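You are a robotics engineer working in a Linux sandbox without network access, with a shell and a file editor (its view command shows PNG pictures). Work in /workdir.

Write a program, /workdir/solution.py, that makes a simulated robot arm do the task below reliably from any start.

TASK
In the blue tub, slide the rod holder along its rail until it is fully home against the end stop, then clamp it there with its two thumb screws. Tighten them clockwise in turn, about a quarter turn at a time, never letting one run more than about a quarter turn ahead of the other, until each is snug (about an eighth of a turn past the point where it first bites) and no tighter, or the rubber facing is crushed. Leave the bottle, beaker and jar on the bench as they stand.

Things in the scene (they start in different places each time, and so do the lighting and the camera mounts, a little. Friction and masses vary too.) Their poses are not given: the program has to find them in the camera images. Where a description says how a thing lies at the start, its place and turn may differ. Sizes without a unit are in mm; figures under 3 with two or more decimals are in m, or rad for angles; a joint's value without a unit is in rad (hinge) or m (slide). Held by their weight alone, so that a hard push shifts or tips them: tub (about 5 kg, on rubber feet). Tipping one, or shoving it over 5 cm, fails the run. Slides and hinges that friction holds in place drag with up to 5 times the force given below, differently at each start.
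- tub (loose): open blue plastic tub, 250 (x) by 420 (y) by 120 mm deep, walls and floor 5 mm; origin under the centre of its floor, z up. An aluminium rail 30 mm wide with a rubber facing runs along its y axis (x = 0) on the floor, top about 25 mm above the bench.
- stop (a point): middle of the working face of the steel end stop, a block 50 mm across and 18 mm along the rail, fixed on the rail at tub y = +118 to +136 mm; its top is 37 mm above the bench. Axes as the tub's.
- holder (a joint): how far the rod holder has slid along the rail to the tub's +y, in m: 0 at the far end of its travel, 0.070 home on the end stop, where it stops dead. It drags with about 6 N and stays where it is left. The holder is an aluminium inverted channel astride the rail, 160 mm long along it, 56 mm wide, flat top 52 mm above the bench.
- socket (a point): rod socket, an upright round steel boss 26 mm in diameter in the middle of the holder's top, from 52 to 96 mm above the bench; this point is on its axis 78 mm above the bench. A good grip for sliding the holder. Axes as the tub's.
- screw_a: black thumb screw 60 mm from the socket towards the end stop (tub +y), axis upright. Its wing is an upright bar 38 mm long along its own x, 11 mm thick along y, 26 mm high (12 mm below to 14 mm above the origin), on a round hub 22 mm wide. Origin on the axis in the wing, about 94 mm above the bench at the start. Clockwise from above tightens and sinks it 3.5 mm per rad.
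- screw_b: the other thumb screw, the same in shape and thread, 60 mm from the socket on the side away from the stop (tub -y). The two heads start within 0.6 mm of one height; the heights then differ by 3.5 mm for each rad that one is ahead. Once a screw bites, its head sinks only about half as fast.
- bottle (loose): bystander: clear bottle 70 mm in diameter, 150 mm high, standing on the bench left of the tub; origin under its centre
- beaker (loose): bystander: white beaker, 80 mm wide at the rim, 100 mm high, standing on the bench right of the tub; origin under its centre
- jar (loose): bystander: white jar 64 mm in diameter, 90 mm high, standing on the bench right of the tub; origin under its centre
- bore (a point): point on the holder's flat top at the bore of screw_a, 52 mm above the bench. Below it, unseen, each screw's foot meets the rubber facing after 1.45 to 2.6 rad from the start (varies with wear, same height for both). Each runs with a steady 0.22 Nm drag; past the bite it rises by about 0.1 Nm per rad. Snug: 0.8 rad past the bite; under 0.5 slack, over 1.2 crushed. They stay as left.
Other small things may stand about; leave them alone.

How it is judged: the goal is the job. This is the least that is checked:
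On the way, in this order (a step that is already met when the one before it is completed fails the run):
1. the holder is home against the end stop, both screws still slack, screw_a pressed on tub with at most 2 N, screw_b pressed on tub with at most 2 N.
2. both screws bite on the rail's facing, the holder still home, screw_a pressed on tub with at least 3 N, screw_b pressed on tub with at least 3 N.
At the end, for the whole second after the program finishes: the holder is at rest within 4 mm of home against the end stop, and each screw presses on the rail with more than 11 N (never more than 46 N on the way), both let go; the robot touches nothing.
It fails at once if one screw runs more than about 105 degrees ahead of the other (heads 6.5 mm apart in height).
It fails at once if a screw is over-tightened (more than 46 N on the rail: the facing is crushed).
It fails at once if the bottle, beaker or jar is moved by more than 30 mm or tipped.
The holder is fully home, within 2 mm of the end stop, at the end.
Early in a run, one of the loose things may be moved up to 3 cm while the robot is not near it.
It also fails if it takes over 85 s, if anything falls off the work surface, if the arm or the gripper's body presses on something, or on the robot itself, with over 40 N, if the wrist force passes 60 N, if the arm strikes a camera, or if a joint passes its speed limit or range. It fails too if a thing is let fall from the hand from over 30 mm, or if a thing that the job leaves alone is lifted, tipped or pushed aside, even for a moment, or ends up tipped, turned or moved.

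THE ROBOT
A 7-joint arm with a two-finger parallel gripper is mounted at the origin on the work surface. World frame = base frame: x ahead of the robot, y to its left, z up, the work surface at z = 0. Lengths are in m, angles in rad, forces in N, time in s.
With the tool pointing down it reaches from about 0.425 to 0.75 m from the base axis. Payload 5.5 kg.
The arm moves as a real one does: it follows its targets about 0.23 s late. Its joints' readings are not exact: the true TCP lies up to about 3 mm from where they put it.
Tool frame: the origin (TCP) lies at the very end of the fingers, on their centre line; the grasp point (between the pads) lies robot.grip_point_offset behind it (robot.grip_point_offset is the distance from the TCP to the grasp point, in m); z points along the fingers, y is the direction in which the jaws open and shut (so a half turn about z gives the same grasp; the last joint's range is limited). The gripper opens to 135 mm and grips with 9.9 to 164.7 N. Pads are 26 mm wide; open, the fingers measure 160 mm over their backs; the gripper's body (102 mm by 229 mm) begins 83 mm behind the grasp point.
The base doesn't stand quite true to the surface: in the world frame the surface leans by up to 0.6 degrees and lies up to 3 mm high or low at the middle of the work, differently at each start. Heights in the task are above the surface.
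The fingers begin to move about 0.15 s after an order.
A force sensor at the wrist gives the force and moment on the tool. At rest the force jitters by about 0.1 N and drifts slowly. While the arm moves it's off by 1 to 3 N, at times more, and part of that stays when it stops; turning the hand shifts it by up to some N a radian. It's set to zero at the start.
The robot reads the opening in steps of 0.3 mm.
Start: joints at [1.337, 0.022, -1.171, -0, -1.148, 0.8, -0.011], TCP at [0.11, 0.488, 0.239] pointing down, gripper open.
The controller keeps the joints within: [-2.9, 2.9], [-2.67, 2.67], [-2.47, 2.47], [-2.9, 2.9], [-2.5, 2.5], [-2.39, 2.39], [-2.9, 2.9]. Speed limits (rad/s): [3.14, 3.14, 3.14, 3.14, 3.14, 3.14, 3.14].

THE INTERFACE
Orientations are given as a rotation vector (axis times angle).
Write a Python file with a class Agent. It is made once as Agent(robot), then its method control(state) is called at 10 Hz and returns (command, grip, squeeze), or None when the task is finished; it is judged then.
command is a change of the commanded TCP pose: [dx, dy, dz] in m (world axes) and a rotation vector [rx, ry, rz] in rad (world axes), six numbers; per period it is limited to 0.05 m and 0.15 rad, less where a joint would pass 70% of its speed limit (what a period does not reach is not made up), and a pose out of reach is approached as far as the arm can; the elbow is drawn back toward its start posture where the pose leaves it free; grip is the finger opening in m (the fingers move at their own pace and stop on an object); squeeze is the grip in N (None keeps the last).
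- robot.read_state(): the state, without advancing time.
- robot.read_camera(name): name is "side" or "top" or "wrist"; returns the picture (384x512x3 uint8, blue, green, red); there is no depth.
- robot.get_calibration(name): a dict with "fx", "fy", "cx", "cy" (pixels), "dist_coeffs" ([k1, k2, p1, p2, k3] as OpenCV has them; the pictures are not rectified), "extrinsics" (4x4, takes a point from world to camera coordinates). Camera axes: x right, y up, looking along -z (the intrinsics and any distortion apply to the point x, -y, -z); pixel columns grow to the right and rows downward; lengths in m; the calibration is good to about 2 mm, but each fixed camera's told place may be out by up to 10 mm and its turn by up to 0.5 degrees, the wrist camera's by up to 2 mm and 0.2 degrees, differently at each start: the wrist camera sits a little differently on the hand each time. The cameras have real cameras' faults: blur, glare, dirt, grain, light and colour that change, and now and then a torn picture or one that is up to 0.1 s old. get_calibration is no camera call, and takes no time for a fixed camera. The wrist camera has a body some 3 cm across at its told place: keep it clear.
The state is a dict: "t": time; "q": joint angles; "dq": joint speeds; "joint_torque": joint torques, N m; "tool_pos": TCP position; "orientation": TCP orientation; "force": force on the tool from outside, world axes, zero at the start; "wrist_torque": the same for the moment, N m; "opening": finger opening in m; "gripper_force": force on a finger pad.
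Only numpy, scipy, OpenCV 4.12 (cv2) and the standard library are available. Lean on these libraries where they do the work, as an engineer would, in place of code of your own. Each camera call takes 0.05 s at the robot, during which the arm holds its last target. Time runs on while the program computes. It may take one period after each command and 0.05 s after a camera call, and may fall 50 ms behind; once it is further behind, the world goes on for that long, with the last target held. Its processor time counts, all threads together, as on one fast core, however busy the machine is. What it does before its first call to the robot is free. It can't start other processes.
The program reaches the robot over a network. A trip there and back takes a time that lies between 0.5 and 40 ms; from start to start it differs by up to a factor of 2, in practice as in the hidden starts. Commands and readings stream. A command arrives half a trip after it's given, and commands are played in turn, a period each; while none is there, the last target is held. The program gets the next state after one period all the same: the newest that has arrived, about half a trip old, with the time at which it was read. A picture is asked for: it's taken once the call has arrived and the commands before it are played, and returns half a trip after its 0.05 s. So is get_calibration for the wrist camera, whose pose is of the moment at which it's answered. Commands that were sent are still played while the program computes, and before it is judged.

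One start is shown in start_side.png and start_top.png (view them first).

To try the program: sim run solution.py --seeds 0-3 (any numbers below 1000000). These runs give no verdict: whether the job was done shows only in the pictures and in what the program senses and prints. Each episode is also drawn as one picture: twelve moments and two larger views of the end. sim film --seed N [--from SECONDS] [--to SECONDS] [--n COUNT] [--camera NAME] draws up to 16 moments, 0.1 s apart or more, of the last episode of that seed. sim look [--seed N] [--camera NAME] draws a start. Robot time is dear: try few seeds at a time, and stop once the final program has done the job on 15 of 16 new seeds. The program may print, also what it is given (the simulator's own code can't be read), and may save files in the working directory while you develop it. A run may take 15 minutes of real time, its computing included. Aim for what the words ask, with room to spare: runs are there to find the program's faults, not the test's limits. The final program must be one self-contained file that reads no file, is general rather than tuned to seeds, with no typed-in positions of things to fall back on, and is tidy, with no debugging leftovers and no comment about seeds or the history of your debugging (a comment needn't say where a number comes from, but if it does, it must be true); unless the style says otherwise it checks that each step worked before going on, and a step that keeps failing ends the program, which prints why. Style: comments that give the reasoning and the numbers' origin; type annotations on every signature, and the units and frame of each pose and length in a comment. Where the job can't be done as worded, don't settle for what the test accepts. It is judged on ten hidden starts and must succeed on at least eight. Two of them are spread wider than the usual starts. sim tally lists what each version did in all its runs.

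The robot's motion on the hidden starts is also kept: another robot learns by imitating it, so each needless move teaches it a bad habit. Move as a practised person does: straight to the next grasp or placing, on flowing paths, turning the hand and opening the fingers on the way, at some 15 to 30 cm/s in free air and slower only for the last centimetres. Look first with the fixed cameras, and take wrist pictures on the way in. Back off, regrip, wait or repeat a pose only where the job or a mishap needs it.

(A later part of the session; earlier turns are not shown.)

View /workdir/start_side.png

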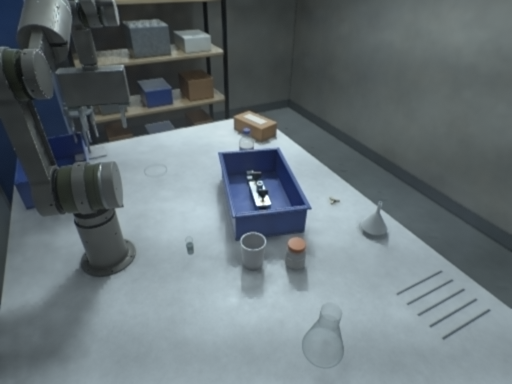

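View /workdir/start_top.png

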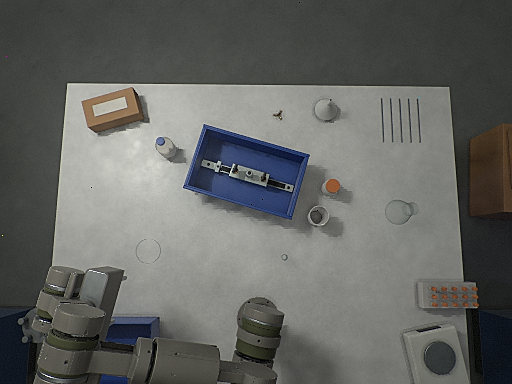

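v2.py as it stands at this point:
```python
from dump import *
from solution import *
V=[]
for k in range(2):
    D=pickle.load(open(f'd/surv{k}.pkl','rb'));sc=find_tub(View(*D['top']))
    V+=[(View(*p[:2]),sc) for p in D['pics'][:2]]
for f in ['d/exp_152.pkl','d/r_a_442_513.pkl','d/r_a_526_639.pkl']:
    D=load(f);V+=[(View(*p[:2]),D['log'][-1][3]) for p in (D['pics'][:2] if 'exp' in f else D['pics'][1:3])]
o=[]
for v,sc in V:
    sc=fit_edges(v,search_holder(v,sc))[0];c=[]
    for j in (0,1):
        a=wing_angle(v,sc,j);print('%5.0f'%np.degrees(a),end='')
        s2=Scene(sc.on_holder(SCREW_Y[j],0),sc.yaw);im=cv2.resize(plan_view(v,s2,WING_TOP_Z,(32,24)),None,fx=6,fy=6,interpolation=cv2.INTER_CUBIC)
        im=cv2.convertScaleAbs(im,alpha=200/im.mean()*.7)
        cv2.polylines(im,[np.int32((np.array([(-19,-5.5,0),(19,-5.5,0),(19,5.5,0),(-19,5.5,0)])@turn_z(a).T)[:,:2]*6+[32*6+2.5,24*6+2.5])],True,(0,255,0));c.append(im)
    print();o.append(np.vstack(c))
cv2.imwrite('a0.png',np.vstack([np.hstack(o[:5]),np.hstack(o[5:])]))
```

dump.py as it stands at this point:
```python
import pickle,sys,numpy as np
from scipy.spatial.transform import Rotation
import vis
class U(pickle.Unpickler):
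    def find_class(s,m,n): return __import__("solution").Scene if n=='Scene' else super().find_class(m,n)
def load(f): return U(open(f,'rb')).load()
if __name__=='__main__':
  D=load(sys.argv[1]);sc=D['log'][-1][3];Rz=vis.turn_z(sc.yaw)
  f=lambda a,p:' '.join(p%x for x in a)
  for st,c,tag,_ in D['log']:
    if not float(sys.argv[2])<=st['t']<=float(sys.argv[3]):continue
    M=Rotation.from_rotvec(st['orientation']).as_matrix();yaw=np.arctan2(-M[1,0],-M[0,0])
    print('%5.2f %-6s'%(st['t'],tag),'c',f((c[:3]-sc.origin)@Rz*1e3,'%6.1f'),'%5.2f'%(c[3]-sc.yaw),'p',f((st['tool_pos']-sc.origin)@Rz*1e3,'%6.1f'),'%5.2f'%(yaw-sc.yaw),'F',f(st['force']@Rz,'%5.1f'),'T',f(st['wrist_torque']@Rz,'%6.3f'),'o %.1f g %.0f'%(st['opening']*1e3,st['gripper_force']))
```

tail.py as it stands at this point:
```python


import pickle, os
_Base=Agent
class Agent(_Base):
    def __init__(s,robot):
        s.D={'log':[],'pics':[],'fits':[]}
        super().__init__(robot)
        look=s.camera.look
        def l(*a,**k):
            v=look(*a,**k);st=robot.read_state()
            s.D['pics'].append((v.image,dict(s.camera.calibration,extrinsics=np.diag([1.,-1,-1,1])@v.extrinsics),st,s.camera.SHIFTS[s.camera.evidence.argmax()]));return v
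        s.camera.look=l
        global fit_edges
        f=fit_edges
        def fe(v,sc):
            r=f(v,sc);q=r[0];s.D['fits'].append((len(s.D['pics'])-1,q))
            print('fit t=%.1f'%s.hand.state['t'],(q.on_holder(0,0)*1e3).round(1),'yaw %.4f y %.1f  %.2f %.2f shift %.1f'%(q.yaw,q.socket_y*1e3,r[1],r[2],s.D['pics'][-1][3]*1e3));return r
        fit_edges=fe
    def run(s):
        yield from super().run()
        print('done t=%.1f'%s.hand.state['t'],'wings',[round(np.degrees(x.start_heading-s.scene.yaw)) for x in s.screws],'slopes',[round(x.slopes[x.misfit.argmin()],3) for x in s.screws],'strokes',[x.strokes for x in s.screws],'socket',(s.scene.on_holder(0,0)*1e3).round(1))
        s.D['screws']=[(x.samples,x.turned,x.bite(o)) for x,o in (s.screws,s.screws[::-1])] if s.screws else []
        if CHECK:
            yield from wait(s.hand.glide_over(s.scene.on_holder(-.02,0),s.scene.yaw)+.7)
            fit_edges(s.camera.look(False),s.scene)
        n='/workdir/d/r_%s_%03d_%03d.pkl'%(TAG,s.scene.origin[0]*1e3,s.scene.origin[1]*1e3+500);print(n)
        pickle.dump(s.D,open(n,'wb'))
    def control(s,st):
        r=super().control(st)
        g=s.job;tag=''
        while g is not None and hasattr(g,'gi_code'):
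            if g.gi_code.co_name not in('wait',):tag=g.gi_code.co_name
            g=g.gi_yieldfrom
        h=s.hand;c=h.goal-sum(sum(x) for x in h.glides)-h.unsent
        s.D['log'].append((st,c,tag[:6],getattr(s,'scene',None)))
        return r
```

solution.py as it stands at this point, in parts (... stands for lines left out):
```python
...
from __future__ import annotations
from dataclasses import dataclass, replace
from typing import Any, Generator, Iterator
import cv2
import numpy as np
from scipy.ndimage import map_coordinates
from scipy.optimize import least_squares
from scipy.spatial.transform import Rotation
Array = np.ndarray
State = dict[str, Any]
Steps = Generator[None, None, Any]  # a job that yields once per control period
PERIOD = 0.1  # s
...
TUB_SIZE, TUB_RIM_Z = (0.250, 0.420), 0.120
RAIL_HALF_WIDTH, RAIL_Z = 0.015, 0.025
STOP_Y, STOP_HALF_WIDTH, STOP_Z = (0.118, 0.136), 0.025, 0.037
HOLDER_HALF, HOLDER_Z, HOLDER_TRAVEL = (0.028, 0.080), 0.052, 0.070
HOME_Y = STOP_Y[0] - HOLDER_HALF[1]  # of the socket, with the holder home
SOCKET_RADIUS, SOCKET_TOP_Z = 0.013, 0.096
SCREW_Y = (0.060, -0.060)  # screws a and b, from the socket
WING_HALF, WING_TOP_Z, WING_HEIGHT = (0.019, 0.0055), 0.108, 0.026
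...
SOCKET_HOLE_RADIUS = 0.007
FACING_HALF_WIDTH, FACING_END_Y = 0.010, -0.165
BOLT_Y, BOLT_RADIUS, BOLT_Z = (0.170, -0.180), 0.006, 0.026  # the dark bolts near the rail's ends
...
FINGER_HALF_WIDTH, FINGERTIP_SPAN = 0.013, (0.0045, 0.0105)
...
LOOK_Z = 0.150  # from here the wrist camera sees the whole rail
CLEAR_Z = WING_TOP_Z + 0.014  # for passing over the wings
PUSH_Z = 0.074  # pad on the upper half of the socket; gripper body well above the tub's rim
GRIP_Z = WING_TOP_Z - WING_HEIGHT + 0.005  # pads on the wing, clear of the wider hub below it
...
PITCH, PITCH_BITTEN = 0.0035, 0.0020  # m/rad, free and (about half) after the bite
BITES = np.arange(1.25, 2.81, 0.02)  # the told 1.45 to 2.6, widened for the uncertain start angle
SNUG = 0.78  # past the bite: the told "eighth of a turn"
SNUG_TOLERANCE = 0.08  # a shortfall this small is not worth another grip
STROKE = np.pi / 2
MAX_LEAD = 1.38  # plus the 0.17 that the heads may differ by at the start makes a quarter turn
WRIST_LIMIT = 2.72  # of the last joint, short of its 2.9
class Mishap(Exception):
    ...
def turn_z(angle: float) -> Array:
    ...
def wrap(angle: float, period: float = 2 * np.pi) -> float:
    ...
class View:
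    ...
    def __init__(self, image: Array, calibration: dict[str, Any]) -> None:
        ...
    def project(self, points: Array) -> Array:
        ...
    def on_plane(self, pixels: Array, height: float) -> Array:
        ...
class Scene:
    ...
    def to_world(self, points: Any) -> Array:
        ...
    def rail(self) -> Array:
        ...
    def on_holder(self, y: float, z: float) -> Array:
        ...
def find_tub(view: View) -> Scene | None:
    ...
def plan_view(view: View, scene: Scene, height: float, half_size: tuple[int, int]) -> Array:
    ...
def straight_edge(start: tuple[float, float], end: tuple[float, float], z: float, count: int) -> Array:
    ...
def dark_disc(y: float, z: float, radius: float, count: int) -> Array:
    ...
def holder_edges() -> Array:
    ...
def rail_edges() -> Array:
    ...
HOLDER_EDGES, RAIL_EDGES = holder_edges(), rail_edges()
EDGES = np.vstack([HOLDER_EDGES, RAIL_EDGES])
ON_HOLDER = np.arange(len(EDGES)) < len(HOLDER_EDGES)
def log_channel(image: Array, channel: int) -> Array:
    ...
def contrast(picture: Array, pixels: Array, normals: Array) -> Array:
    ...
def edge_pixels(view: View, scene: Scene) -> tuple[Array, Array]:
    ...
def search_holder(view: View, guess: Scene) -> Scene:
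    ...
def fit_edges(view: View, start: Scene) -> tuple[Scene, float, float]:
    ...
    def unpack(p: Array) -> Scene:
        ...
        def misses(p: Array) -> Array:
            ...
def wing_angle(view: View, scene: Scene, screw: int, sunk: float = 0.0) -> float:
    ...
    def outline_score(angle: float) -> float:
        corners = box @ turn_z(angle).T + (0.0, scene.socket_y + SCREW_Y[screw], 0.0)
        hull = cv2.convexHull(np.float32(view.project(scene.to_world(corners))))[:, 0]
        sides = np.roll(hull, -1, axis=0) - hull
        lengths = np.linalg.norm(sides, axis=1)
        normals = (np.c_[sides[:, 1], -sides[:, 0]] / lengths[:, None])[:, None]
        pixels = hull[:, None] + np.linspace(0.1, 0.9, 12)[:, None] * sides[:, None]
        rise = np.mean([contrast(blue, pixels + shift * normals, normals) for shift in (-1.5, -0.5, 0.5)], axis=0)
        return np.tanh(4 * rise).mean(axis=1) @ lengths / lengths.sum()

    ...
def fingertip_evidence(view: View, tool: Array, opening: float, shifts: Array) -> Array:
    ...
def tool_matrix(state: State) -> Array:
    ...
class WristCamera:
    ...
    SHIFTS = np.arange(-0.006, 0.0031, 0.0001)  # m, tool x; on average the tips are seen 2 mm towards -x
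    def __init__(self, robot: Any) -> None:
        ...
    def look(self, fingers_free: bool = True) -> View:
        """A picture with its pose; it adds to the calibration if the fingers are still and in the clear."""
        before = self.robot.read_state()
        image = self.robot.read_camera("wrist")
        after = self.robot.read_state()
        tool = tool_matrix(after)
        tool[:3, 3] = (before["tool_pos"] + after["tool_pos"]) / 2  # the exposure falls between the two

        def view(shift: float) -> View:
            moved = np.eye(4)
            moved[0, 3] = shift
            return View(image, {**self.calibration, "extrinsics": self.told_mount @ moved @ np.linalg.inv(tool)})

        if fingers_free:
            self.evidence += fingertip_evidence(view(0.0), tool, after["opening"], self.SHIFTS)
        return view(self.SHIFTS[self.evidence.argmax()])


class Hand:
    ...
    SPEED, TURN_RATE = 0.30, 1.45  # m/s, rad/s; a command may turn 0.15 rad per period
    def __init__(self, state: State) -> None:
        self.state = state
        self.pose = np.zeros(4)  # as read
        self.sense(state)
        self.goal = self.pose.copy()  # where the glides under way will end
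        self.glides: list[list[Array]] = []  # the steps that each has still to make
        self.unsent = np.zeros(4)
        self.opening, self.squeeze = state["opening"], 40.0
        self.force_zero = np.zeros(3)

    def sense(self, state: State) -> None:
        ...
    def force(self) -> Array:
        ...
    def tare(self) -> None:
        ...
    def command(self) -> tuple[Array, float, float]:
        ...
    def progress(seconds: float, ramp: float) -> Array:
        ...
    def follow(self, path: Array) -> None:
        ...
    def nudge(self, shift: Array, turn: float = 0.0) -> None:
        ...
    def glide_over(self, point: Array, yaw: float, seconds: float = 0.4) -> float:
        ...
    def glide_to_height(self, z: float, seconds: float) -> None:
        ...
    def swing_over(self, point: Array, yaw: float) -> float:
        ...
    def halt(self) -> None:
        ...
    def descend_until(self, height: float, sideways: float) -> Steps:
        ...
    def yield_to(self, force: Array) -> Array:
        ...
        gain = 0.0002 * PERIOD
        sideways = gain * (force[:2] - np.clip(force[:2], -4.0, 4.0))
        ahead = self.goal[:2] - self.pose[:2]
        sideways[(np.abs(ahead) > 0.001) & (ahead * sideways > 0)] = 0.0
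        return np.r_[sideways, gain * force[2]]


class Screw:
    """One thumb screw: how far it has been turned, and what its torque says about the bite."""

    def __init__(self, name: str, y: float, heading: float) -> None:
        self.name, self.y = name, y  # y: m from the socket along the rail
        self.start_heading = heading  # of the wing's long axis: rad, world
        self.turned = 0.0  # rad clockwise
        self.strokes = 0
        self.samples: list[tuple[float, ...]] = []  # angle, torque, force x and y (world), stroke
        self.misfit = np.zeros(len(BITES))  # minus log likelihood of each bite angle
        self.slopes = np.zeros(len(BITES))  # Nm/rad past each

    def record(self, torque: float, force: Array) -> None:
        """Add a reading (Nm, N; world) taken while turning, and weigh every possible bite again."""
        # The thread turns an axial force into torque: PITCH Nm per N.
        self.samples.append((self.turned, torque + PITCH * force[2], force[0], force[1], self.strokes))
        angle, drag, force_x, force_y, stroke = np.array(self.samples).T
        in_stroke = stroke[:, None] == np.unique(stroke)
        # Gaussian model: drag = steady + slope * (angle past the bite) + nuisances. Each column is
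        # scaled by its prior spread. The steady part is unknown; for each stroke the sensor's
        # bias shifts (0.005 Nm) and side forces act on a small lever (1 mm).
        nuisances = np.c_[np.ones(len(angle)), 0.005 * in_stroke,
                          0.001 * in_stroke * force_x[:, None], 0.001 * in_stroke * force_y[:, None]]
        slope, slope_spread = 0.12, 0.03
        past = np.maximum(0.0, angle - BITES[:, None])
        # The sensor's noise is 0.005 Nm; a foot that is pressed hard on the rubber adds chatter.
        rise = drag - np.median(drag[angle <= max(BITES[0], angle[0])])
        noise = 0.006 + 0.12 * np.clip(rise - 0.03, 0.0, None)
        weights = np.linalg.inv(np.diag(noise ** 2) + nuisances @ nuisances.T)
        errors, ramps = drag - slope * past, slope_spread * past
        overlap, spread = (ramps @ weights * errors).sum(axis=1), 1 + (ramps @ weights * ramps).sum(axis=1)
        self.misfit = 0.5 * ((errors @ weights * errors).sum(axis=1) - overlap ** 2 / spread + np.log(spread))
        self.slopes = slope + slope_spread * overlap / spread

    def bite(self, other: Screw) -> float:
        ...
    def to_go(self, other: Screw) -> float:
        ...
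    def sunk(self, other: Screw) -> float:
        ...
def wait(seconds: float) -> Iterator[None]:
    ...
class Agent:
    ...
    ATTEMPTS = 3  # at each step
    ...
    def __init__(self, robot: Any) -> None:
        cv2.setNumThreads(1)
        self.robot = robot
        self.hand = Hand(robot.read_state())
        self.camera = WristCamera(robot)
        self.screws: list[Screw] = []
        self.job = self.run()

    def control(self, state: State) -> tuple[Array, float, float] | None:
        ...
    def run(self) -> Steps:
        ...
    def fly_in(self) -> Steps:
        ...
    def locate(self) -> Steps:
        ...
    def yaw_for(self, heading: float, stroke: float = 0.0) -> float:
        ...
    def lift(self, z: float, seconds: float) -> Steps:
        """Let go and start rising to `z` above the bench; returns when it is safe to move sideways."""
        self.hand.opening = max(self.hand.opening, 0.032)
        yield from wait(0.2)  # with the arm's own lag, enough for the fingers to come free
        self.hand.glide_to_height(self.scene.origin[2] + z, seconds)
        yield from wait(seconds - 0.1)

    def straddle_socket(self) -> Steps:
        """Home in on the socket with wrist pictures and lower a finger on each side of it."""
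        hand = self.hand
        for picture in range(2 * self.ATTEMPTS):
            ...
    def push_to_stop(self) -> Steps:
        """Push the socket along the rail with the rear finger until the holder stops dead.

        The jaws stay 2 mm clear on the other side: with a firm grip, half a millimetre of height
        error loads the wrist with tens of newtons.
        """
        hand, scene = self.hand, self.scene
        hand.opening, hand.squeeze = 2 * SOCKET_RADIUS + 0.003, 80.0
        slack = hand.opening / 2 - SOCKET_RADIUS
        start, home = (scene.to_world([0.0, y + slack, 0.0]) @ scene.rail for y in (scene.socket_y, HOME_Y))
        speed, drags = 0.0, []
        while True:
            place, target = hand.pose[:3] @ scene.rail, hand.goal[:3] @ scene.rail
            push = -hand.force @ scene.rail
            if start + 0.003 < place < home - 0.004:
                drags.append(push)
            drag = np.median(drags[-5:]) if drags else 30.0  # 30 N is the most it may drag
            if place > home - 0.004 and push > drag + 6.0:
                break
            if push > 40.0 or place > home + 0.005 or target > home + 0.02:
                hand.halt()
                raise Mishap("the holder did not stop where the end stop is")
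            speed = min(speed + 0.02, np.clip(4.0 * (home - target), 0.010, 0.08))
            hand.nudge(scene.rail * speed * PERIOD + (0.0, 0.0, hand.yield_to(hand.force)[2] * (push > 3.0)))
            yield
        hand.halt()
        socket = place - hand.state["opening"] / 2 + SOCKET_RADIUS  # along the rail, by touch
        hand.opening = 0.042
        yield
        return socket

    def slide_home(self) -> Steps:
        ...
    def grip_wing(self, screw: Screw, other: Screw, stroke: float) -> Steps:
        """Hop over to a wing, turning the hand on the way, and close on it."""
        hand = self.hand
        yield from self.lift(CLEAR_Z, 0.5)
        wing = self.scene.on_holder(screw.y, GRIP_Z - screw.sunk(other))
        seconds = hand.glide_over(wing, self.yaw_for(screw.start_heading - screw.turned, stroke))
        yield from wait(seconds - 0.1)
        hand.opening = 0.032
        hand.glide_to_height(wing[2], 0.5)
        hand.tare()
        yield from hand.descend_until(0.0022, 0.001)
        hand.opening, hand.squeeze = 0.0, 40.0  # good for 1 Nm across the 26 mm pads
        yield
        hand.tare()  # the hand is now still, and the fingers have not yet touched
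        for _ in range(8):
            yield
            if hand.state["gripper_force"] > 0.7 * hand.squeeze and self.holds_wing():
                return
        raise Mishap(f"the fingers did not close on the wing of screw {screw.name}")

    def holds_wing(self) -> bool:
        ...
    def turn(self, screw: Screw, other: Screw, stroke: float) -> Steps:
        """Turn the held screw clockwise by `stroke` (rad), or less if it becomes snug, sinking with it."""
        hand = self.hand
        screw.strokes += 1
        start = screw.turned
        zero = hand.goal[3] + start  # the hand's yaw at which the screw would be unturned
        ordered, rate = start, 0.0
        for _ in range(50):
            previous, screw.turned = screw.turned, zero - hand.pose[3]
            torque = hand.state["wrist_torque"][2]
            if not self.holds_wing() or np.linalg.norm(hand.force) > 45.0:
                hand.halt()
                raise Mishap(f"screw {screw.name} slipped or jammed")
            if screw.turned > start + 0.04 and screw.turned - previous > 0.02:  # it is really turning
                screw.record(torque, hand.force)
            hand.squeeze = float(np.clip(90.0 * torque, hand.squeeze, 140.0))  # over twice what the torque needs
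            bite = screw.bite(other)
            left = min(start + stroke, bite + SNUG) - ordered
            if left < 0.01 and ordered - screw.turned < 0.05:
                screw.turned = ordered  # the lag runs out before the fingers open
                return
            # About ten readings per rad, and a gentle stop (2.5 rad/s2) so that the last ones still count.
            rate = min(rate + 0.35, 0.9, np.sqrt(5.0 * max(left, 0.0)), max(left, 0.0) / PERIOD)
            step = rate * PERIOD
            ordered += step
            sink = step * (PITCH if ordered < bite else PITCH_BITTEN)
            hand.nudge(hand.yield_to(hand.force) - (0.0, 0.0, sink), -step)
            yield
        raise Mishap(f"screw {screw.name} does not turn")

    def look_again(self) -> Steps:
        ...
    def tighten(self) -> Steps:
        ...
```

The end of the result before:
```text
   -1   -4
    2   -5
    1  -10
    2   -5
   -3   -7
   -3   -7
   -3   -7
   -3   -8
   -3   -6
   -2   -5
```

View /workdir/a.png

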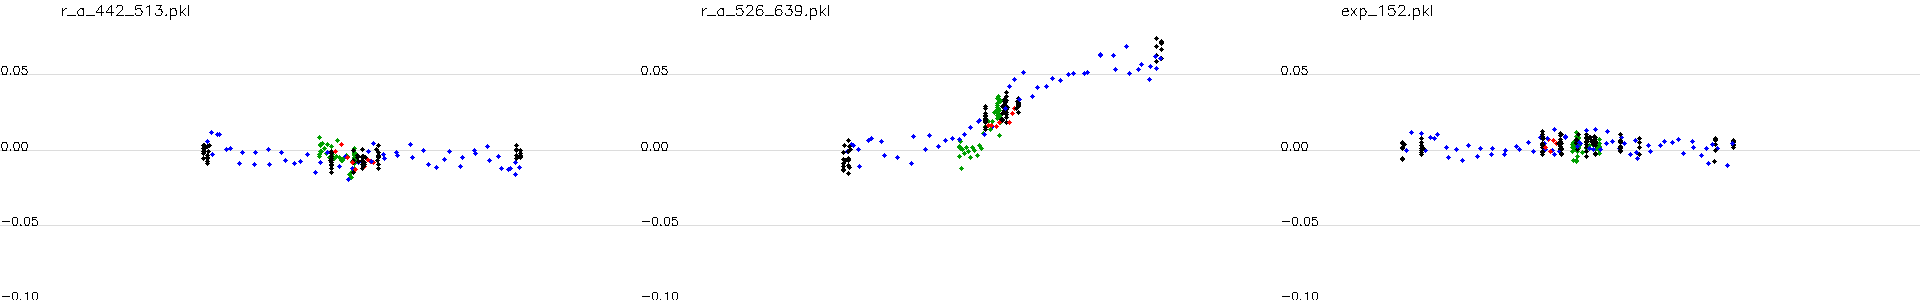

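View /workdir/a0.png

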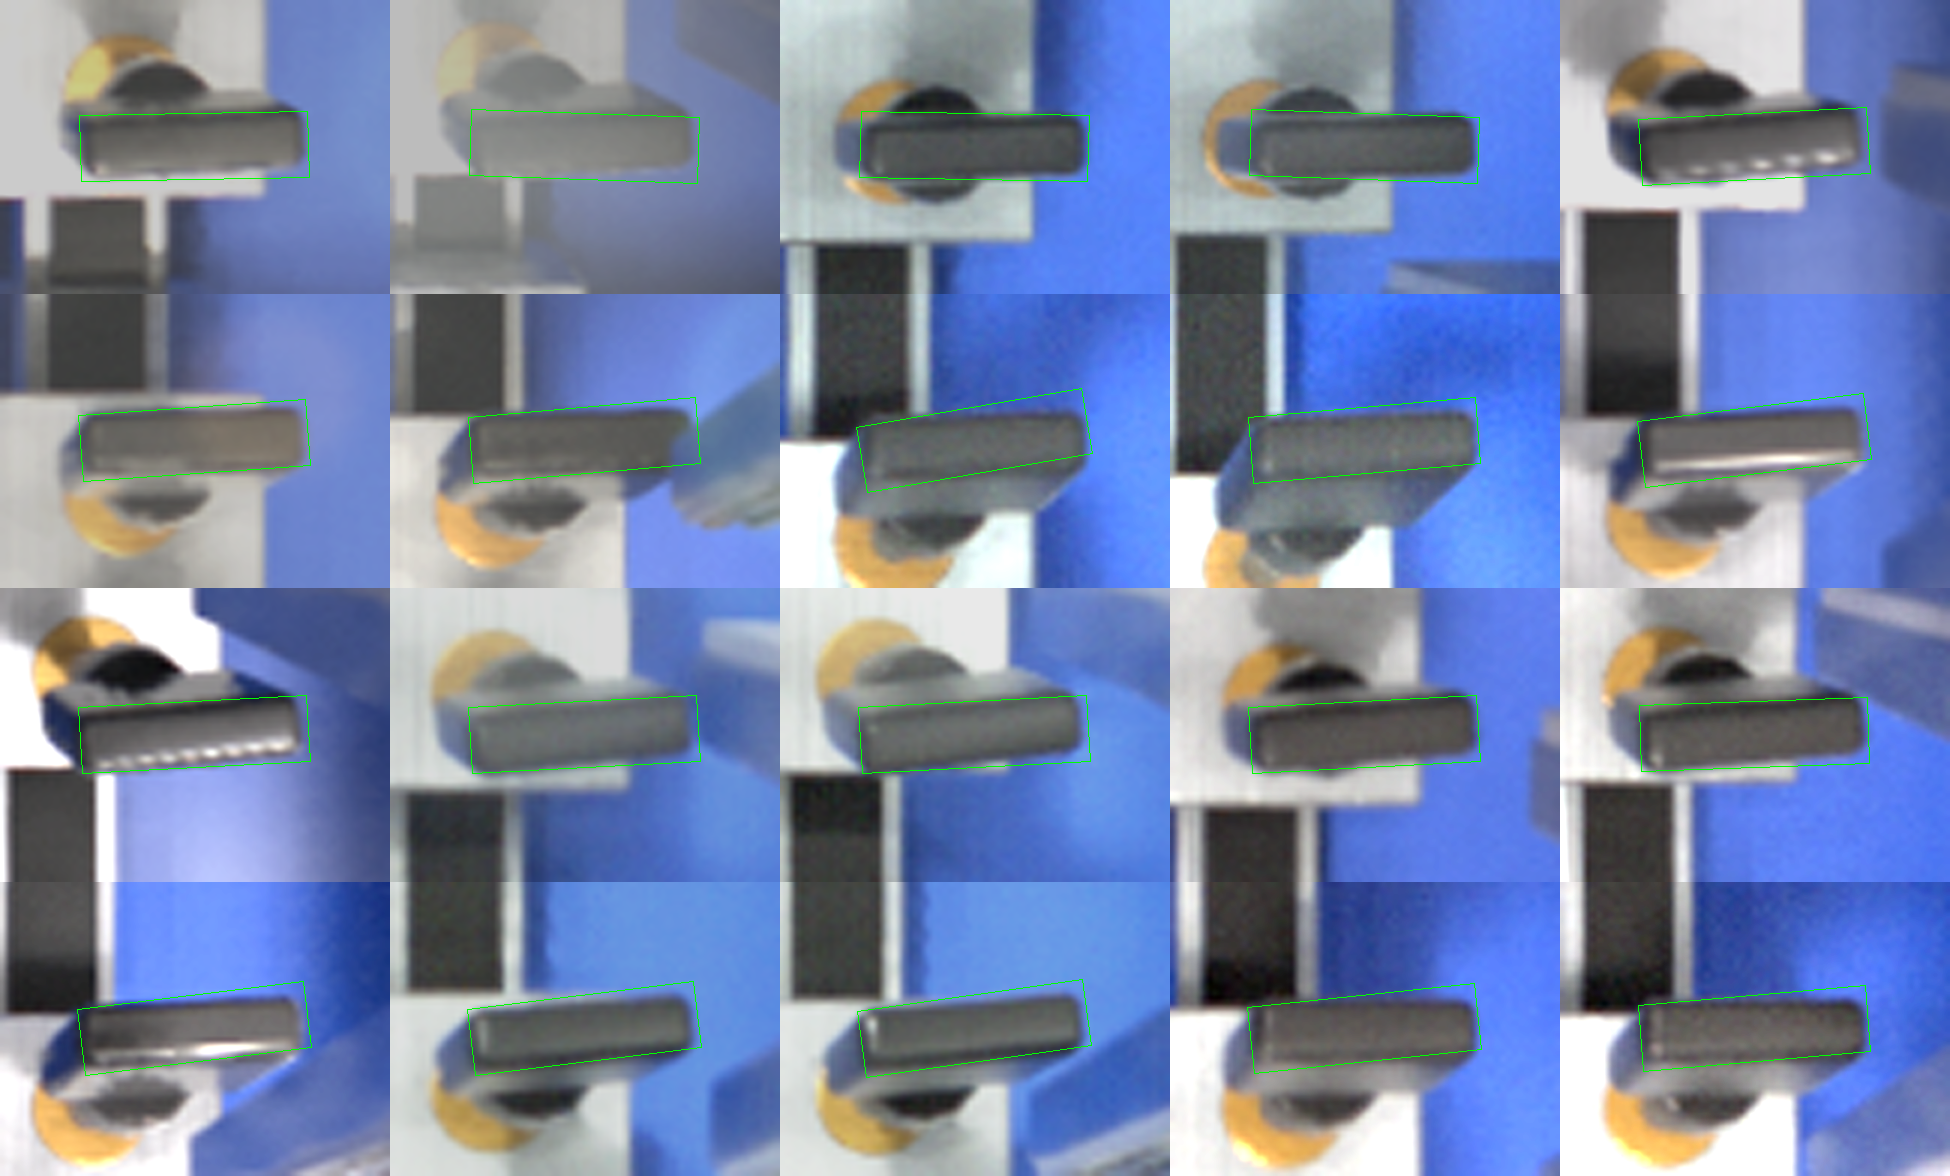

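```bash
cd /workdir; python3 - <<'E'
s=open('solution.py').read()
def rep(a,b):
    global s
    assert s.count(a)==1,a
    s=s.replace(a,b)
rep('''        rise = np.mean([contrast(blue, pixels + shift * normals, normals) for shift in (-1.5, -0.5, 0.5)], axis=0)
        return np.tanh(4 * rise).mean(axis=1) @ lengths / lengths.sum()
''','''        # The wing's edges are rounded, so each side may lie a few pixels inside the box's outline.
        rise = contrast(blue, pixels + np.arange(-3.5, 1.1, 0.5)[:, None, None, None] * normals, normals)
        return np.tanh(3 * rise).mean(axis=2).max(axis=0) @ lengths / lengths.sum()
''')
rep('''        before = self.robot.read_state()
        image = self.robot.read_camera("wrist")
        after = self.robot.read_state()
        tool = tool_matrix(after)
        tool[:3, 3] = (before["tool_pos"] + after["tool_pos"]) / 2  # the exposure falls between the two
''','''        state = self.robot.read_state()  # the picture shows the start of the call, not its end
        image = self.robot.read_camera("wrist")
        tool = tool_matrix(state)
''')
rep('after["opening"]','state["opening"]')
rep('''class Screw:
''','''class TorqueBias:
    """What the sensor reads about the vertical with an empty hand, against the last joint's angle.

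    It can change by 0.04 Nm per rad, a good part of the bite's signal, and not along a straight
    line. The hops between the screws sweep the same angles as the strokes, so it is learnt there:
    a linear Gaussian model with a line (spread 0.03 Nm/rad) and smooth bumps (0.008 Nm).
    """

    BUMPS = np.arange(-3.0, 3.01, 0.4)  # rad

    def __init__(self) -> None:
        self.precision = np.eye(len(self.BUMPS) + 2)
        self.weighted_sum = np.zeros(len(self.BUMPS) + 2)

    def basis(self, wrist: Array) -> Array:
        return np.c_[np.full(len(wrist), 0.05), 0.03 * wrist,
                     0.008 * np.exp(-0.5 * ((wrist[:, None] - self.BUMPS) / 0.4) ** 2)]

    def record(self, state: State) -> None:
        """Add a reading taken in free air; its noise is about 0.007 Nm."""
        row = self.basis(state["q"][6:])[0] / 0.007
        self.precision += np.outer(row, row)
        self.weighted_sum += row * state["wrist_torque"][2] / 0.007

    def predict(self, wrist: Array) -> tuple[Array, Array]:
        """Mean (Nm) and covariance of the bias at the joint angles `wrist` (rad)."""
        basis = self.basis(wrist)
        gain = np.linalg.solve(self.precision, basis.T).T
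        return gain @ self.weighted_sum, gain @ basis.T


class Screw:
''')
rep("# angle, torque, force x and y (world), stroke","# angle, torque, force x and y (world), wrist, stroke")
rep('''    def record(self, torque: float, force: Array) -> None:
        """Add a reading (Nm, N; world) taken while turning, and weigh every possible bite again."""
        # The thread turns an axial force into torque: PITCH Nm per N.
        self.samples.append((self.turned, torque + PITCH * force[2], force[0], force[1], self.strokes))
        angle, drag, force_x, force_y, stroke = np.array(self.samples).T
''','''    def record(self, state: State, force: Array) -> None:
        """Add a reading taken while turning; `force` is the tared force on the hand (N, world)."""
        # The thread turns an axial force into torque: PITCH Nm per N.
        torque = state["wrist_torque"][2] + PITCH * force[2]
        self.samples.append((self.turned, torque, force[0], force[1], state["q"][6], self.strokes))

    def weigh_bites(self, bias: TorqueBias) -> None:
        """Work out how well each possible bite angle explains the readings."""
        if not self.samples:
            return
        angle, torque, force_x, force_y, wrist, stroke = np.array(self.samples).T
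        offset, offset_covariance = bias.predict(wrist)
        drag = torque - offset
''')
rep("np.diag(noise ** 2) + nuisances","np.diag(noise ** 2) + offset_covariance + nuisances")
rep("                screw.record(torque, hand.force)\n","                screw.record(hand.state, hand.force)\n                screw.weigh_bites(self.bias)\n")
rep("        self.screws: list[Screw] = []\n","        self.screws: list[Screw] = []\n        self.bias = TorqueBias()\n")
rep('''        yield from wait(seconds - 0.1)
        hand.opening = 0.032
        hand.glide_to_height(wing[2], 0.5)
        hand.tare()
        yield from hand.descend_until(0.0022, 0.001)
''','''        for _ in wait(seconds - 0.1):
            self.bias.record(hand.state)
            yield
        hand.opening = 0.032
        hand.glide_to_height(wing[2], 0.5)
        hand.tare()
        for _ in hand.descend_until(0.0022, 0.001):
            self.bias.record(hand.state)
            yield
        for each in self.screws:  # the bias is now known at more angles
            each.weigh_bites(self.bias)
''')
open('solution.py','w').write(s)
t=open('tail.py').read()
t=t.replace("[(x.samples,x.turned","[([(q[0],q[1]-s.bias.predict(np.array([q[4]]))[0][0]) for q in x.samples],x.turned").replace("round(x.slopes[x.misfit.argmin()],3)","round(float(x.slopes[x.misfit.argmin()]),3)")
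open('tail.py','w').write(t)
E
python3 v2.py; python3 dump.py d/r_a_442_513.pkl 4.2 9 | cut -c1-130;  python3 dump.py d/r_a_442_513.pkl 19 28.2 | grep -v grip_w| cut -c1-130
```

```text
   -3   -2
   -1   -2
   -8   -5
   -2   -4
   -5   -5
   -5   -4
   -6   -5
   -8   -4
   -6   -3
   -6   -2
 4.21 descen c    0.7   -0.2   73.8  0.00 p    1.2   -1.3  104.5 -0.01 F  -1.1   0.0  -0.6 T  0.023  0.027 -0.002 o 46.0 g 0
 4.31 descen c    0.7   -0.2   71.4  0.00 p    1.3   -1.3   93.6 -0.01 F  -0.6   0.6  -1.2 T  0.015  0.024 -0.008 o 46.0 g 0
 4.41 descen c    0.7   -0.2   71.4  0.00 p    1.3   -1.3   84.4 -0.01 F  -0.3   0.3  -0.2 T  0.020  0.031 -0.009 o 46.0 g 0
 4.51 push_t c    0.7    1.8   71.4  0.00 p    1.1   -1.0   77.9 -0.00 F  -1.0   0.4  -0.3 T  0.021  0.029 -0.008 o 46.0 g 0
 4.61 push_t c    0.7    5.8   71.4  0.00 p    1.0   -0.5   74.5 -0.00 F  -1.0   0.3  -0.3 T  0.008  0.031 -0.012 o 46.0 g 0
 4.71 push_t c    0.7   11.8   71.4  0.00 p    0.9    0.5   73.1 -0.00 F  -0.7   0.0  -0.1 T -0.005  0.029 -0.006 o 41.5 g 0
 4.81 push_t c    0.7   19.8   71.6  0.00 p    0.7    2.3   72.3  0.00 F   1.8 -11.2  12.6 T -3.032 -0.577  0.041 o 30.9 g 6
 4.91 push_t c    0.7   27.8   71.9  0.00 p    0.1    5.6   70.9  0.00 F   1.9 -11.9  12.4 T -3.145 -0.605  0.032 o 29.3 g 6
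 5.01 push_t c    0.7   33.0   72.1  0.00 p   -0.9   10.7   69.1  0.00 F   1.1 -13.0  12.9 T -3.259 -0.377  0.016 o 29.3 g 6
 5.11 push_t c    0.7   36.1   72.4  0.00 p   -0.8   17.5   68.6  0.00 F  -3.3 -12.0  13.6 T -3.218  0.526 -0.038 o 29.3 g 6
 5.21 push_t c    0.7   38.0   72.6  0.00 p   -0.7   24.1   68.5  0.00 F  -3.2 -11.3  11.4 T -3.134  0.535 -0.041 o 29.3 g 6
 5.31 push_t c    0.7   39.1   72.8  0.00 p   -0.7   29.4   68.5  0.00 F  -2.4 -11.3   9.0 T -2.981  0.436 -0.035 o 29.0 g 6
 5.41 push_t c    0.7   40.1   72.9  0.00 p   -0.7   33.1   68.5  0.00 F  -1.7 -11.2   6.6 T -2.892  0.272 -0.020 o 29.0 g 6
 5.51 push_t c    0.7   41.1   73.0  0.00 p   -0.7   35.6   68.5  0.00 F  -1.1 -10.7   4.4 T -2.832  0.127 -0.015 o 29.0 g 6
 5.61 push_t c    0.7   42.1   73.0  0.00 p   -0.7   37.2   68.5  0.00 F  -0.9 -11.1   3.0 T -2.795  0.029 -0.010 o 29.0 g 6
 5.71 push_t c    0.7   43.1   73.0  0.00 p   -0.8   38.5   68.6  0.00 F  -0.3 -11.3   1.6 T -2.763 -0.048 -0.009 o 29.0 g 6
 5.81 push_t c    0.7   44.1   73.1  0.00 p   -0.8   39.6   68.6  0.00 F   0.7 -14.9   1.2 T -3.679 -0.296  0.005 o 29.3 g 7
 5.91 push_t c   -0.8   39.7   68.5  0.00 p   -0.8   39.7   68.5  0.00 F   2.0 -18.0   1.3 T -4.538 -0.576  0.033 o 29.3 g 9
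 6.01 lift   c   -0.8   39.7   68.5  0.00 p   -0.8   39.7   68.5  0.00 F   1.8 -20.3   3.8 T -5.096 -0.545  0.026 o 29.3 g 10
 6.17 lift   c   -0.8   39.7   68.5  0.00 p    0.3   40.5   68.6  0.00 F  -0.4   0.6   0.2 T  0.053 -0.001 -0.013 o 39.6 g 0
 6.27 lift   c   -0.8   39.7   73.7  0.00 p    0.1   40.5   68.4  0.00 F  -0.8   0.3   0.0 T  0.011  0.032 -0.004 o 41.5 g 0
 6.37 lift   c   -0.8   39.7   87.0  0.00 p   -0.6   40.1   67.7  0.00 F  -0.9   0.2  -0.1 T  0.019  0.048 -0.005 o 41.9 g 0
 6.47 lift   c   -0.8   39.7  103.5  0.00 p   -0.3   40.2   68.4  0.00 F  -1.3   0.3  -0.7 T  0.011  0.078 -0.005 o 41.9 g 0
 6.57 lift   c   -0.8   39.7  116.9  0.00 p    0.2   40.5   72.8  0.00 F  -0.5   0.3  -1.5 T  0.032 -0.002 -0.007 o 41.9 g 0
 6.67 grip_w c   -0.7   43.4  122.0 -0.00 p   -0.5   40.2   85.1  0.00 F  -1.2   0.6  -0.6 T  0.018  0.044 -0.008 o 41.9 g 0
 6.77 grip_w c   -0.6   53.8  122.0 -0.01 p   -0.2   40.3   99.6  0.00 F  -0.7   0.6   0.6 T -0.025  0.011 -0.010 o 41.9 g 0
 6.87 grip_w c   -0.4   68.8  122.0 -0.03 p    0.2   41.4  111.2  0.00 F  -0.3  -0.1   0.5 T -0.074  0.004  0.000 o 41.9 g 0
 6.97 grip_w c   -0.2   83.9  122.0 -0.04 p    1.0   45.5  119.5 -0.01 F   0.9  -0.7   0.3 T -0.080  0.018 -0.011 o 41.9 g 0
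 7.07 grip_w c   -0.1   94.3  122.0 -0.05 p   -0.1   54.2  123.6 -0.02 F  -0.6   0.0   0.6 T -0.026  0.000 -0.006 o 41.9 g 0
 7.17 descen c   -0.0   98.0  118.7 -0.05 p   -1.3   65.9  124.3 -0.03 F  -1.5   0.4  -0.1 T  0.019  0.056 -0.007 o 41.9 g 0
 7.27 descen c   -0.0   98.0  109.9 -0.05 p   -0.9   78.3  124.8 -0.04 F  -0.1   1.9  -0.3 T  0.086  0.016 -0.008 o 41.9 g 0
 7.37 descen c   -0.0   98.0   99.1 -0.05 p   -0.4   87.9  123.4 -0.04 F  -0.7   1.5  -0.5 T  0.089  0.025  0.000 o 37.7 g 0
 7.47 descen c   -0.0   98.0   90.3 -0.05 p   -0.8   93.1  119.4 -0.05 F  -1.2   0.6  -0.4 T  0.052  0.068 -0.007 o 32.8 g 0
 7.57 descen c   -0.0   98.0   87.0 -0.05 p   -0.4   96.0  114.2 -0.05 F  -1.1   0.6   0.9 T  0.047  0.029  0.003 o 32.2 g 0
 7.67 descen c   -0.0   98.0   87.0 -0.05 p    0.5   97.6  104.6 -0.05 F  -0.7   1.3   0.0 T  0.045  0.010 -0.001 o 31.9 g 0
 7.77 descen c   -0.0   98.0   87.0 -0.05 p    0.1   97.9   96.3 -0.05 F  -0.4  -0.0  -0.1 T  0.026  0.028 -0.004 o 31.9 g 0
 7.87 descen c   -0.0   98.0   87.0 -0.05 p   -0.1   98.0   91.5 -0.05 F  -0.7   0.1  -0.4 T  0.023  0.031 -0.010 o 31.9 g 0
 7.97 descen c   -0.0   98.0   87.0 -0.05 p   -0.1   98.1   89.4 -0.05 F  -0.8   0.8   0.2 T  0.014  0.023 -0.004 o 31.9 g 0
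 8.07 grip_w c   -0.0   98.0   87.0 -0.05 p   -0.0   98.2   88.4 -0.05 F  -0.7   0.2   0.2 T  0.024  0.032 -0.004 o 31.9 g 0
 8.17 grip_w c   -0.0   98.0   87.0 -0.05 p    0.0   98.2   88.0 -0.05 F  -0.4   0.5   0.2 T  0.015  0.029 -0.012 o 31.9 g 0
 8.27 grip_w c   -0.0   98.0   87.0 -0.05 p    0.0   98.2   87.8 -0.05 F  -0.6   0.5   0.1 T  0.012  0.026 -0.005 o 27.7 g 0
 8.37 turn   c    0.0   97.9   87.0 -0.09 p    0.0   98.1   87.7 -0.05 F  -0.9  -7.0   5.1 T -1.504 -0.094 -0.290 o 10.9 g 41
 8.47 turn   c    0.0   97.9   86.8 -0.16 p    0.0   98.2   87.7 -0.05 F   0.9  -5.0   5.2 T -1.440 -0.380 -0.222 o 10.9 g 39
 8.57 turn   c    0.0   97.9   86.6 -0.25 p    0.1   98.2   87.7 -0.07 F   2.3  -5.9   5.0 T -1.610 -0.732  0.083 o 10.9 g 40
 8.67 turn   c    0.1   97.8   86.3 -0.34 p    0.1   98.2   87.7 -0.10 F   2.7  -6.0   2.6 T -1.682 -0.819  0.220 o 10.9 g 40
 8.77 turn   c    0.1   97.7   86.0 -0.43 p    0.0   98.1   87.6 -0.16 F   3.6  -5.7  -1.6 T -1.683 -1.056  0.236 o 10.9 g 40
 8.87 turn   c    0.1   97.7   85.7 -0.52 p    0.0   98.1   87.3 -0.24 F   3.9  -6.3   0.5 T -1.820 -0.984  0.234 o 10.9 g 40
 8.97 turn   c    0.1   97.6   85.4 -0.61 p   -0.0   98.1   87.0 -0.32 F   3.7  -6.6  -0.9 T -1.844 -1.158  0.230 o 10.9 g 40
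19.07 descen c   -0.0   98.0   82.2  1.71 p    0.6   97.3  102.3  1.70 F   0.4   0.1  -0.4 T  0.010 -0.007 -0.001 o 31.9 g 0
19.17 descen c   -0.0   98.0   82.2  1.71 p   -0.0   97.8   92.7  1.70 F  -0.5   0.4  -0.0 T -0.003  0.007  0.003 o 31.9 g 0
19.27 descen c   -0.0   98.0   82.2  1.71 p   -0.4   98.2   87.2  1.71 F  -0.2  -0.3  -0.1 T -0.004  0.001 -0.003 o 31.9 g 0
19.37 descen c   -0.0   98.0   82.2  1.71 p   -0.4   98.5   84.7  1.71 F  -0.0  -0.3  -0.1 T -0.005  0.007 -0.005 o 31.9 g 0
19.77 turn   c   -0.0   98.0   82.1  1.67 p   -0.0   98.0   82.8  1.71 F  -4.0  -0.2   0.5 T -0.033  0.958  0.194 o 10.9 g 43
19.87 turn   c   -0.0   98.0   81.9  1.60 p   -0.0   98.0   82.8  1.71 F  -3.4  -0.0   2.7 T  0.037  0.845  0.137 o 10.9 g 40
19.97 turn   c   -0.0   98.0   81.6  1.51 p   -0.0   98.0   82.8  1.70 F  -3.5  -0.1   1.6 T  0.047  0.804  0.219 o 10.9 g 40
20.07 turn   c   -0.0   98.0   81.2  1.42 p   -0.0   98.0   82.7  1.66 F  -3.4  -0.5  -1.5 T  0.063  0.703  0.236 o 10.9 g 40
20.17 turn   c   -0.0   98.0   80.9  1.33 p   -0.2   97.9   82.5  1.60 F  -0.3   1.5  -0.9 T  0.423  0.063  0.241 o 10.9 g 40
20.27 turn   c   -0.0   98.0   80.6  1.24 p   -0.1   98.0   82.2  1.53 F  -1.5   1.0   0.2 T  0.233  0.291  0.232 o 10.9 g 40
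20.37 turn   c   -0.0   98.0   80.2  1.15 p   -0.1   98.0   82.0  1.44 F  -0.6   0.4  -0.8 T  0.230  0.192  0.243 o 10.9 g 40
20.47 turn   c   -0.0   98.0   79.9  1.06 p   -0.1   98.0   81.7  1.35 F  -0.8   0.9  -2.0 T  0.223  0.081  0.238 o 10.9 g 40
20.57 turn   c   -0.0   98.0   79.5  0.97 p   -0.0   98.0   81.4  1.27 F  -0.8   0.5  -2.7 T  0.073  0.175  0.238 o 10.9 g 40
20.67 turn   c   -0.0   98.0   79.2  0.88 p   -0.0   98.0   81.0  1.18 F  -0.9  -0.1   1.1 T  0.068  0.078  0.213 o 10.9 g 40
20.77 turn   c   -0.0   98.0   78.9  0.79 p    0.0   98.0   80.6  1.09 F  -1.6  -0.3   1.0 T -0.109  0.209  0.222 o 10.9 g 40
20.87 turn   c   -0.0   98.0   78.8  0.70 p    0.0   98.0   80.3  1.00 F  -1.5  -1.2   2.2 T -0.173  0.157  0.222 o 10.9 g 40
20.97 turn   c   -0.0   98.0   78.7  0.61 p    0.0   98.0   80.0  0.91 F  -1.5  -0.7   3.3 T -0.240  0.068  0.236 o 10.9 g 40
21.07 turn   c   -0.0   98.0   78.5  0.52 p    0.0   98.0   79.8  0.82 F  -0.9  -1.6   2.5 T -0.292 -0.037  0.237 o 10.9 g 40
21.17 turn   c   -0.0   98.0   78.4  0.43 p    0.0   98.0   79.6  0.73 F   0.3  -1.9   2.5 T -0.343 -0.155  0.242 o 10.9 g 40
21.27 turn   c   -0.0   98.0   78.2  0.34 p    0.0   98.0   79.4  0.64 F   0.9  -1.2   1.2 T -0.386 -0.272  0.267 o 10.9 g 40
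21.37 turn   c   -0.0   98.0   78.1  0.26 p    0.1   98.0   79.1  0.55 F  -0.6  -2.5   0.5 T -0.646 -0.078  0.286 o 10.9 g 40
21.47 turn   c   -0.0   98.0   78.0  0.21 p    0.0   98.0   78.9  0.46 F   0.9  -2.2  -0.7 T -0.616 -0.332  0.298 o 10.9 g 40
21.57 turn   c   -0.0   98.0   77.9  0.21 p    0.0   98.0   78.7  0.37 F   1.2  -2.2  -1.3 T -0.626 -0.513  0.307 o 10.9 g 40
21.67 turn   c   -0.0   98.0   77.9  0.20 p    0.0   98.0   78.6  0.30 F   1.0  -2.0  -2.0 T -0.632 -0.666  0.328 o 10.9 g 40
21.77 turn   c   -0.0   98.0   77.8  0.20 p   -0.0   97.9   78.5  0.25 F   1.4  -2.2  -2.2 T -0.650 -0.725  0.291 o 10.9 g 40
21.87 lift   c   -0.0   98.0   77.8  0.20 p    0.1   98.0   78.4  0.22 F  -0.5  -3.5  -0.3 T -1.011 -0.205  0.293 o 10.9 g 40
21.97 lift   c   -0.0   98.0   77.8  0.20 p    0.0   98.0   78.3  0.21 F   0.0  -3.1  -1.0 T -0.948 -0.318  0.298 o 10.9 g 40
22.07 lift   c   -0.0   98.0   82.0  0.20 p    0.0   98.0   78.3  0.20 F  -0.6  -0.4   0.4 T -0.073  0.019 -0.010 o 15.1 g 0
22.17 lift   c   -0.0   98.0   93.1  0.20 p    0.0   98.0   78.3  0.20 F  -0.6   0.5   0.4 T  0.032  0.020 -0.000 o 29.0 g 0
22.27 lift   c   -0.0   98.0  106.7  0.20 p    0.1   98.0   78.3  0.20 F  -0.6   0.4   0.1 T  0.025  0.012 -0.008 o 31.6 g 0
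22.37 lift   c   -0.0   98.0  117.8  0.20 p    1.9   99.2   80.6  0.20 F   0.2   0.7  -1.8 T  0.092 -0.097 -0.007 o 31.9 g 0
23.57 descen c   -0.0  -22.0  118.1  1.43 p   -0.2    5.9  126.2  1.17 F   0.1  -0.1  -0.1 T -0.029  0.011 -0.009 o 31.9 g 0
23.67 descen c   -0.0  -22.0  108.0  1.43 p   -0.2   -4.6  126.1  1.28 F  -0.6  -0.6   0.3 T -0.062  0.003  0.000 o 31.9 g 0
23.77 descen c   -0.0  -22.0   95.5  1.43 p   -0.3  -12.0  124.7  1.36 F  -0.9  -0.3   1.3 T -0.056  0.013  0.011 o 31.9 g 0
23.87 descen c   -0.0  -22.0   85.4  1.43 p   -0.7  -16.2  120.0  1.40 F  -0.3   0.1   1.3 T -0.029 -0.022 -0.003 o 31.9 g 0
23.97 descen c   -0.0  -22.0   81.5  1.43 p   -2.5  -18.9  111.0  1.42 F  -0.4  -0.6   0.4 T -0.033  0.076  0.003 o 31.9 g 0
24.07 descen c   -0.0  -22.0   81.5  1.43 p   -1.6  -20.1  100.7  1.43 F   0.4   0.5  -1.0 T -0.001 -0.004 -0.001 o 31.9 g 0
24.17 descen c   -0.0  -22.0   81.5  1.43 p   -0.4  -20.8   92.7  1.43 F  -0.4  -0.1  -0.9 T -0.007  0.010 -0.001 o 31.9 g 0
24.27 descen c   -0.0  -22.0   81.5  1.43 p    0.1  -21.3   88.2  1.43 F  -0.2  -0.3  -0.6 T -0.006  0.016 -0.005 o 31.9 g 0
24.37 descen c   -0.0  -22.0   81.5  1.43 p    0.5  -21.5   86.1  1.43 F  -0.5   0.2  -0.2 T  0.002  0.007 -0.009 o 31.9 g 0
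24.47 descen c   -0.0  -22.0   81.5  1.43 p    0.5  -21.7   84.4  1.43 F  -0.6   0.3   0.1 T -0.012  0.007 -0.006 o 31.9 g 0
24.87 turn   c   -0.0  -22.0   81.4  1.40 p   -0.1  -22.0   82.2  1.43 F  -7.5   0.8   0.2 T  0.330  1.432  0.146 o 10.9 g 43
24.97 turn   c   -0.0  -22.0   81.2  1.33 p   -0.1  -22.0   82.1  1.43 F  -4.6   1.3   3.5 T  0.391  1.100  0.145 o 10.9 g 40
25.07 turn   c   -0.0  -22.0   80.9  1.24 p   -0.1  -22.0   82.1  1.42 F  -4.5   1.7   2.3 T  0.392  1.071  0.213 o 10.9 g 40
25.17 turn   c   -0.0  -22.0   80.6  1.15 p   -0.1  -22.0   82.0  1.38 F  -3.0   1.7   0.9 T  0.438  0.827  0.220 o 10.9 g 40
25.27 turn   c   -0.0  -22.0   80.4  1.06 p   -0.2  -22.0   81.8  1.32 F  -3.0   0.9   2.2 T  0.413  0.742  0.217 o 10.9 g 40
25.37 turn   c   -0.0  -22.0   80.1  0.97 p   -0.2  -22.0   81.5  1.25 F  -3.4   1.2   0.7 T  0.414  0.520  0.229 o 10.9 g 40
25.47 turn   c   -0.0  -22.0   79.9  0.88 p   -0.2  -22.0   81.3  1.16 F  -2.5   1.3   0.0 T  0.395  0.338  0.222 o 10.9 g 40
25.57 turn   c   -0.0  -22.0   79.7  0.79 p   -0.2  -22.0   81.0  1.08 F  -1.5   1.5  -1.0 T  0.370  0.144  0.233 o 10.9 g 40
25.67 turn   c   -0.0  -22.0   79.5  0.70 p   -0.2  -22.0   80.7  0.99 F  -1.0   1.7  -2.8 T  0.334 -0.053  0.234 o 10.9 g 40
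25.77 turn   c   -0.0  -22.0   79.2  0.61 p   -0.1  -22.0   80.5  0.90 F  -1.7   1.3  -2.4 T  0.115  0.264  0.244 o 10.9 g 40
25.87 turn   c   -0.0  -22.0   79.0  0.52 p   -0.1  -22.0   80.2  0.81 F  -0.9   0.5  -2.6 T  0.088  0.030  0.256 o 10.9 g 40
25.97 turn   c   -0.0  -22.0   78.8  0.43 p   -0.1  -22.0   80.0  0.72 F  -0.5   0.2  -3.5 T  0.024 -0.124  0.269 o 10.9 g 40
26.07 turn   c   -0.0  -22.0   78.5  0.34 p   -0.1  -22.0   79.8  0.63 F  -1.2  -0.2  -3.7 T -0.171  0.094  0.279 o 10.9 g 40
26.17 turn   c   -0.0  -22.0   78.3  0.25 p   -0.1  -22.0   79.6  0.54 F  -0.0  -0.4  -3.1 T -0.231 -0.105  0.305 o 10.9 g 40
26.27 turn   c   -0.0  -22.0   78.1  0.19 p   -0.1  -22.0   79.4  0.45 F   0.4  -1.7  -4.4 T -0.289 -0.246  0.308 o 10.9 g 40
26.37 turn   c   -0.0  -22.0   78.0  0.19 p   -0.1  -22.1   79.2  0.36 F   0.5  -1.6  -4.4 T -0.377 -0.362  0.325 o 10.9 g 40
26.47 turn   c   -0.0  -22.0   77.9  0.19 p   -0.1  -22.1   79.0  0.28 F   0.8  -1.5  -3.3 T -0.428 -0.439  0.310 o 10.9 g 40
26.57 lift   c   -0.0  -22.0   77.9  0.19 p   -0.0  -22.1   78.8  0.23 F  -0.7  -2.3  -1.8 T -0.676 -0.005  0.314 o 10.9 g 40
26.67 lift   c   -0.0  -22.0   77.9  0.19 p   -0.0  -22.0   78.7  0.21 F  -0.7  -2.6  -1.5 T -0.712 -0.007  0.317 o 10.9 g 40
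26.77 lift   c   -0.0  -22.0   82.5  0.19 p   -0.1  -22.0   78.5  0.19 F  -0.4   0.2   0.2 T -0.038  0.017 -0.008 o 15.1 g 0
26.87 lift   c   -0.0  -22.0   95.2  0.19 p   -0.2  -22.1   78.3  0.19 F  -0.7   0.4   0.2 T  0.023  0.039 -0.007 o 29.0 g 0
26.97 lift   c   -0.0  -22.0  113.7  0.19 p   -0.2  -22.1   78.3  0.19 F  -0.7   0.4   0.1 T  0.011  0.031 -0.010 o 31.6 g 0
27.07 lift   c   -0.0  -22.0  134.2  0.19 p    2.4  -21.3   81.7  0.19 F   0.8   0.1  -1.1 T  0.062 -0.104 -0.008 o 31.9 g 0
27.17 lift   c   -0.0  -22.0  152.7  0.19 p    1.3  -21.6   92.7  0.19 F  -1.1   0.5  -1.3 T -0.006  0.081 -0.013 o 31.9 g 0
27.27 lift   c   -0.0  -22.0  165.4  0.19 p    0.7  -21.8  109.6  0.19 F  -0.6   0.5  -0.4 T  0.011  0.043 -0.007 o 31.9 g 0
27.37 run    c   -0.0  -22.0  170.0  0.19 p    1.6  -21.5  127.8  0.18 F  -0.4  -0.4  -0.2 T  0.021  0.015 -0.006 o 31.9 g 0
27.47 run    c   -0.0  -22.0  170.0  0.19 p    1.8  -21.5  144.2  0.18 F  -1.1   0.4   0.4 T  0.027  0.013 -0.005 o 31.9 g 0
27.57 run    c   -0.0  -22.0  170.0  0.19 p    1.3  -21.6  156.6  0.18 F  -0.9  -0.3  -0.1 T  0.018  0.028 -0.013 o 31.9 g 0
27.67 run    c   -0.0  -22.0  170.0  0.19 p    0.8  -21.8  164.0  0.18 F  -0.8  -0.1   0.6 T  0.018  0.027 -0.003 o 31.9 g 0
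27.77 run    c   -0.0  -22.0  170.0  0.19 p    0.5  -21.9  167.5  0.18 F  -0.8   0.4   0.6 T  0.014  0.029 -0.001 o 31.9 g 0
27.87 run    c   -0.0  -22.0  170.0  0.19 p    0.2  -21.9  169.0  0.18 F  -0.4   0.4   0.4 T  0.019  0.029 -0.012 o 31.9 g 0
27.97 run    c   -0.0  -18.6  170.0  0.17 p    0.1  -22.0  169.8  0.18 F  -0.9   0.3   0.1 T  0.018  0.028 -0.015 o 31.9 g 0
28.07 run    c   -0.0   -9.0  170.0  0.12 p    0.1  -22.0  170.2  0.18 F  -0.9   0.3   0.5 T  0.018  0.025 -0.010 o 31.9 g 0
28.17 run    c   -0.0    4.9  170.0  0.06 p    0.4  -21.8  170.8  0.18 F  -0.2  -1.1  -0.2 T -0.142 -0.022 -0.001 o 31.9 g 0
```

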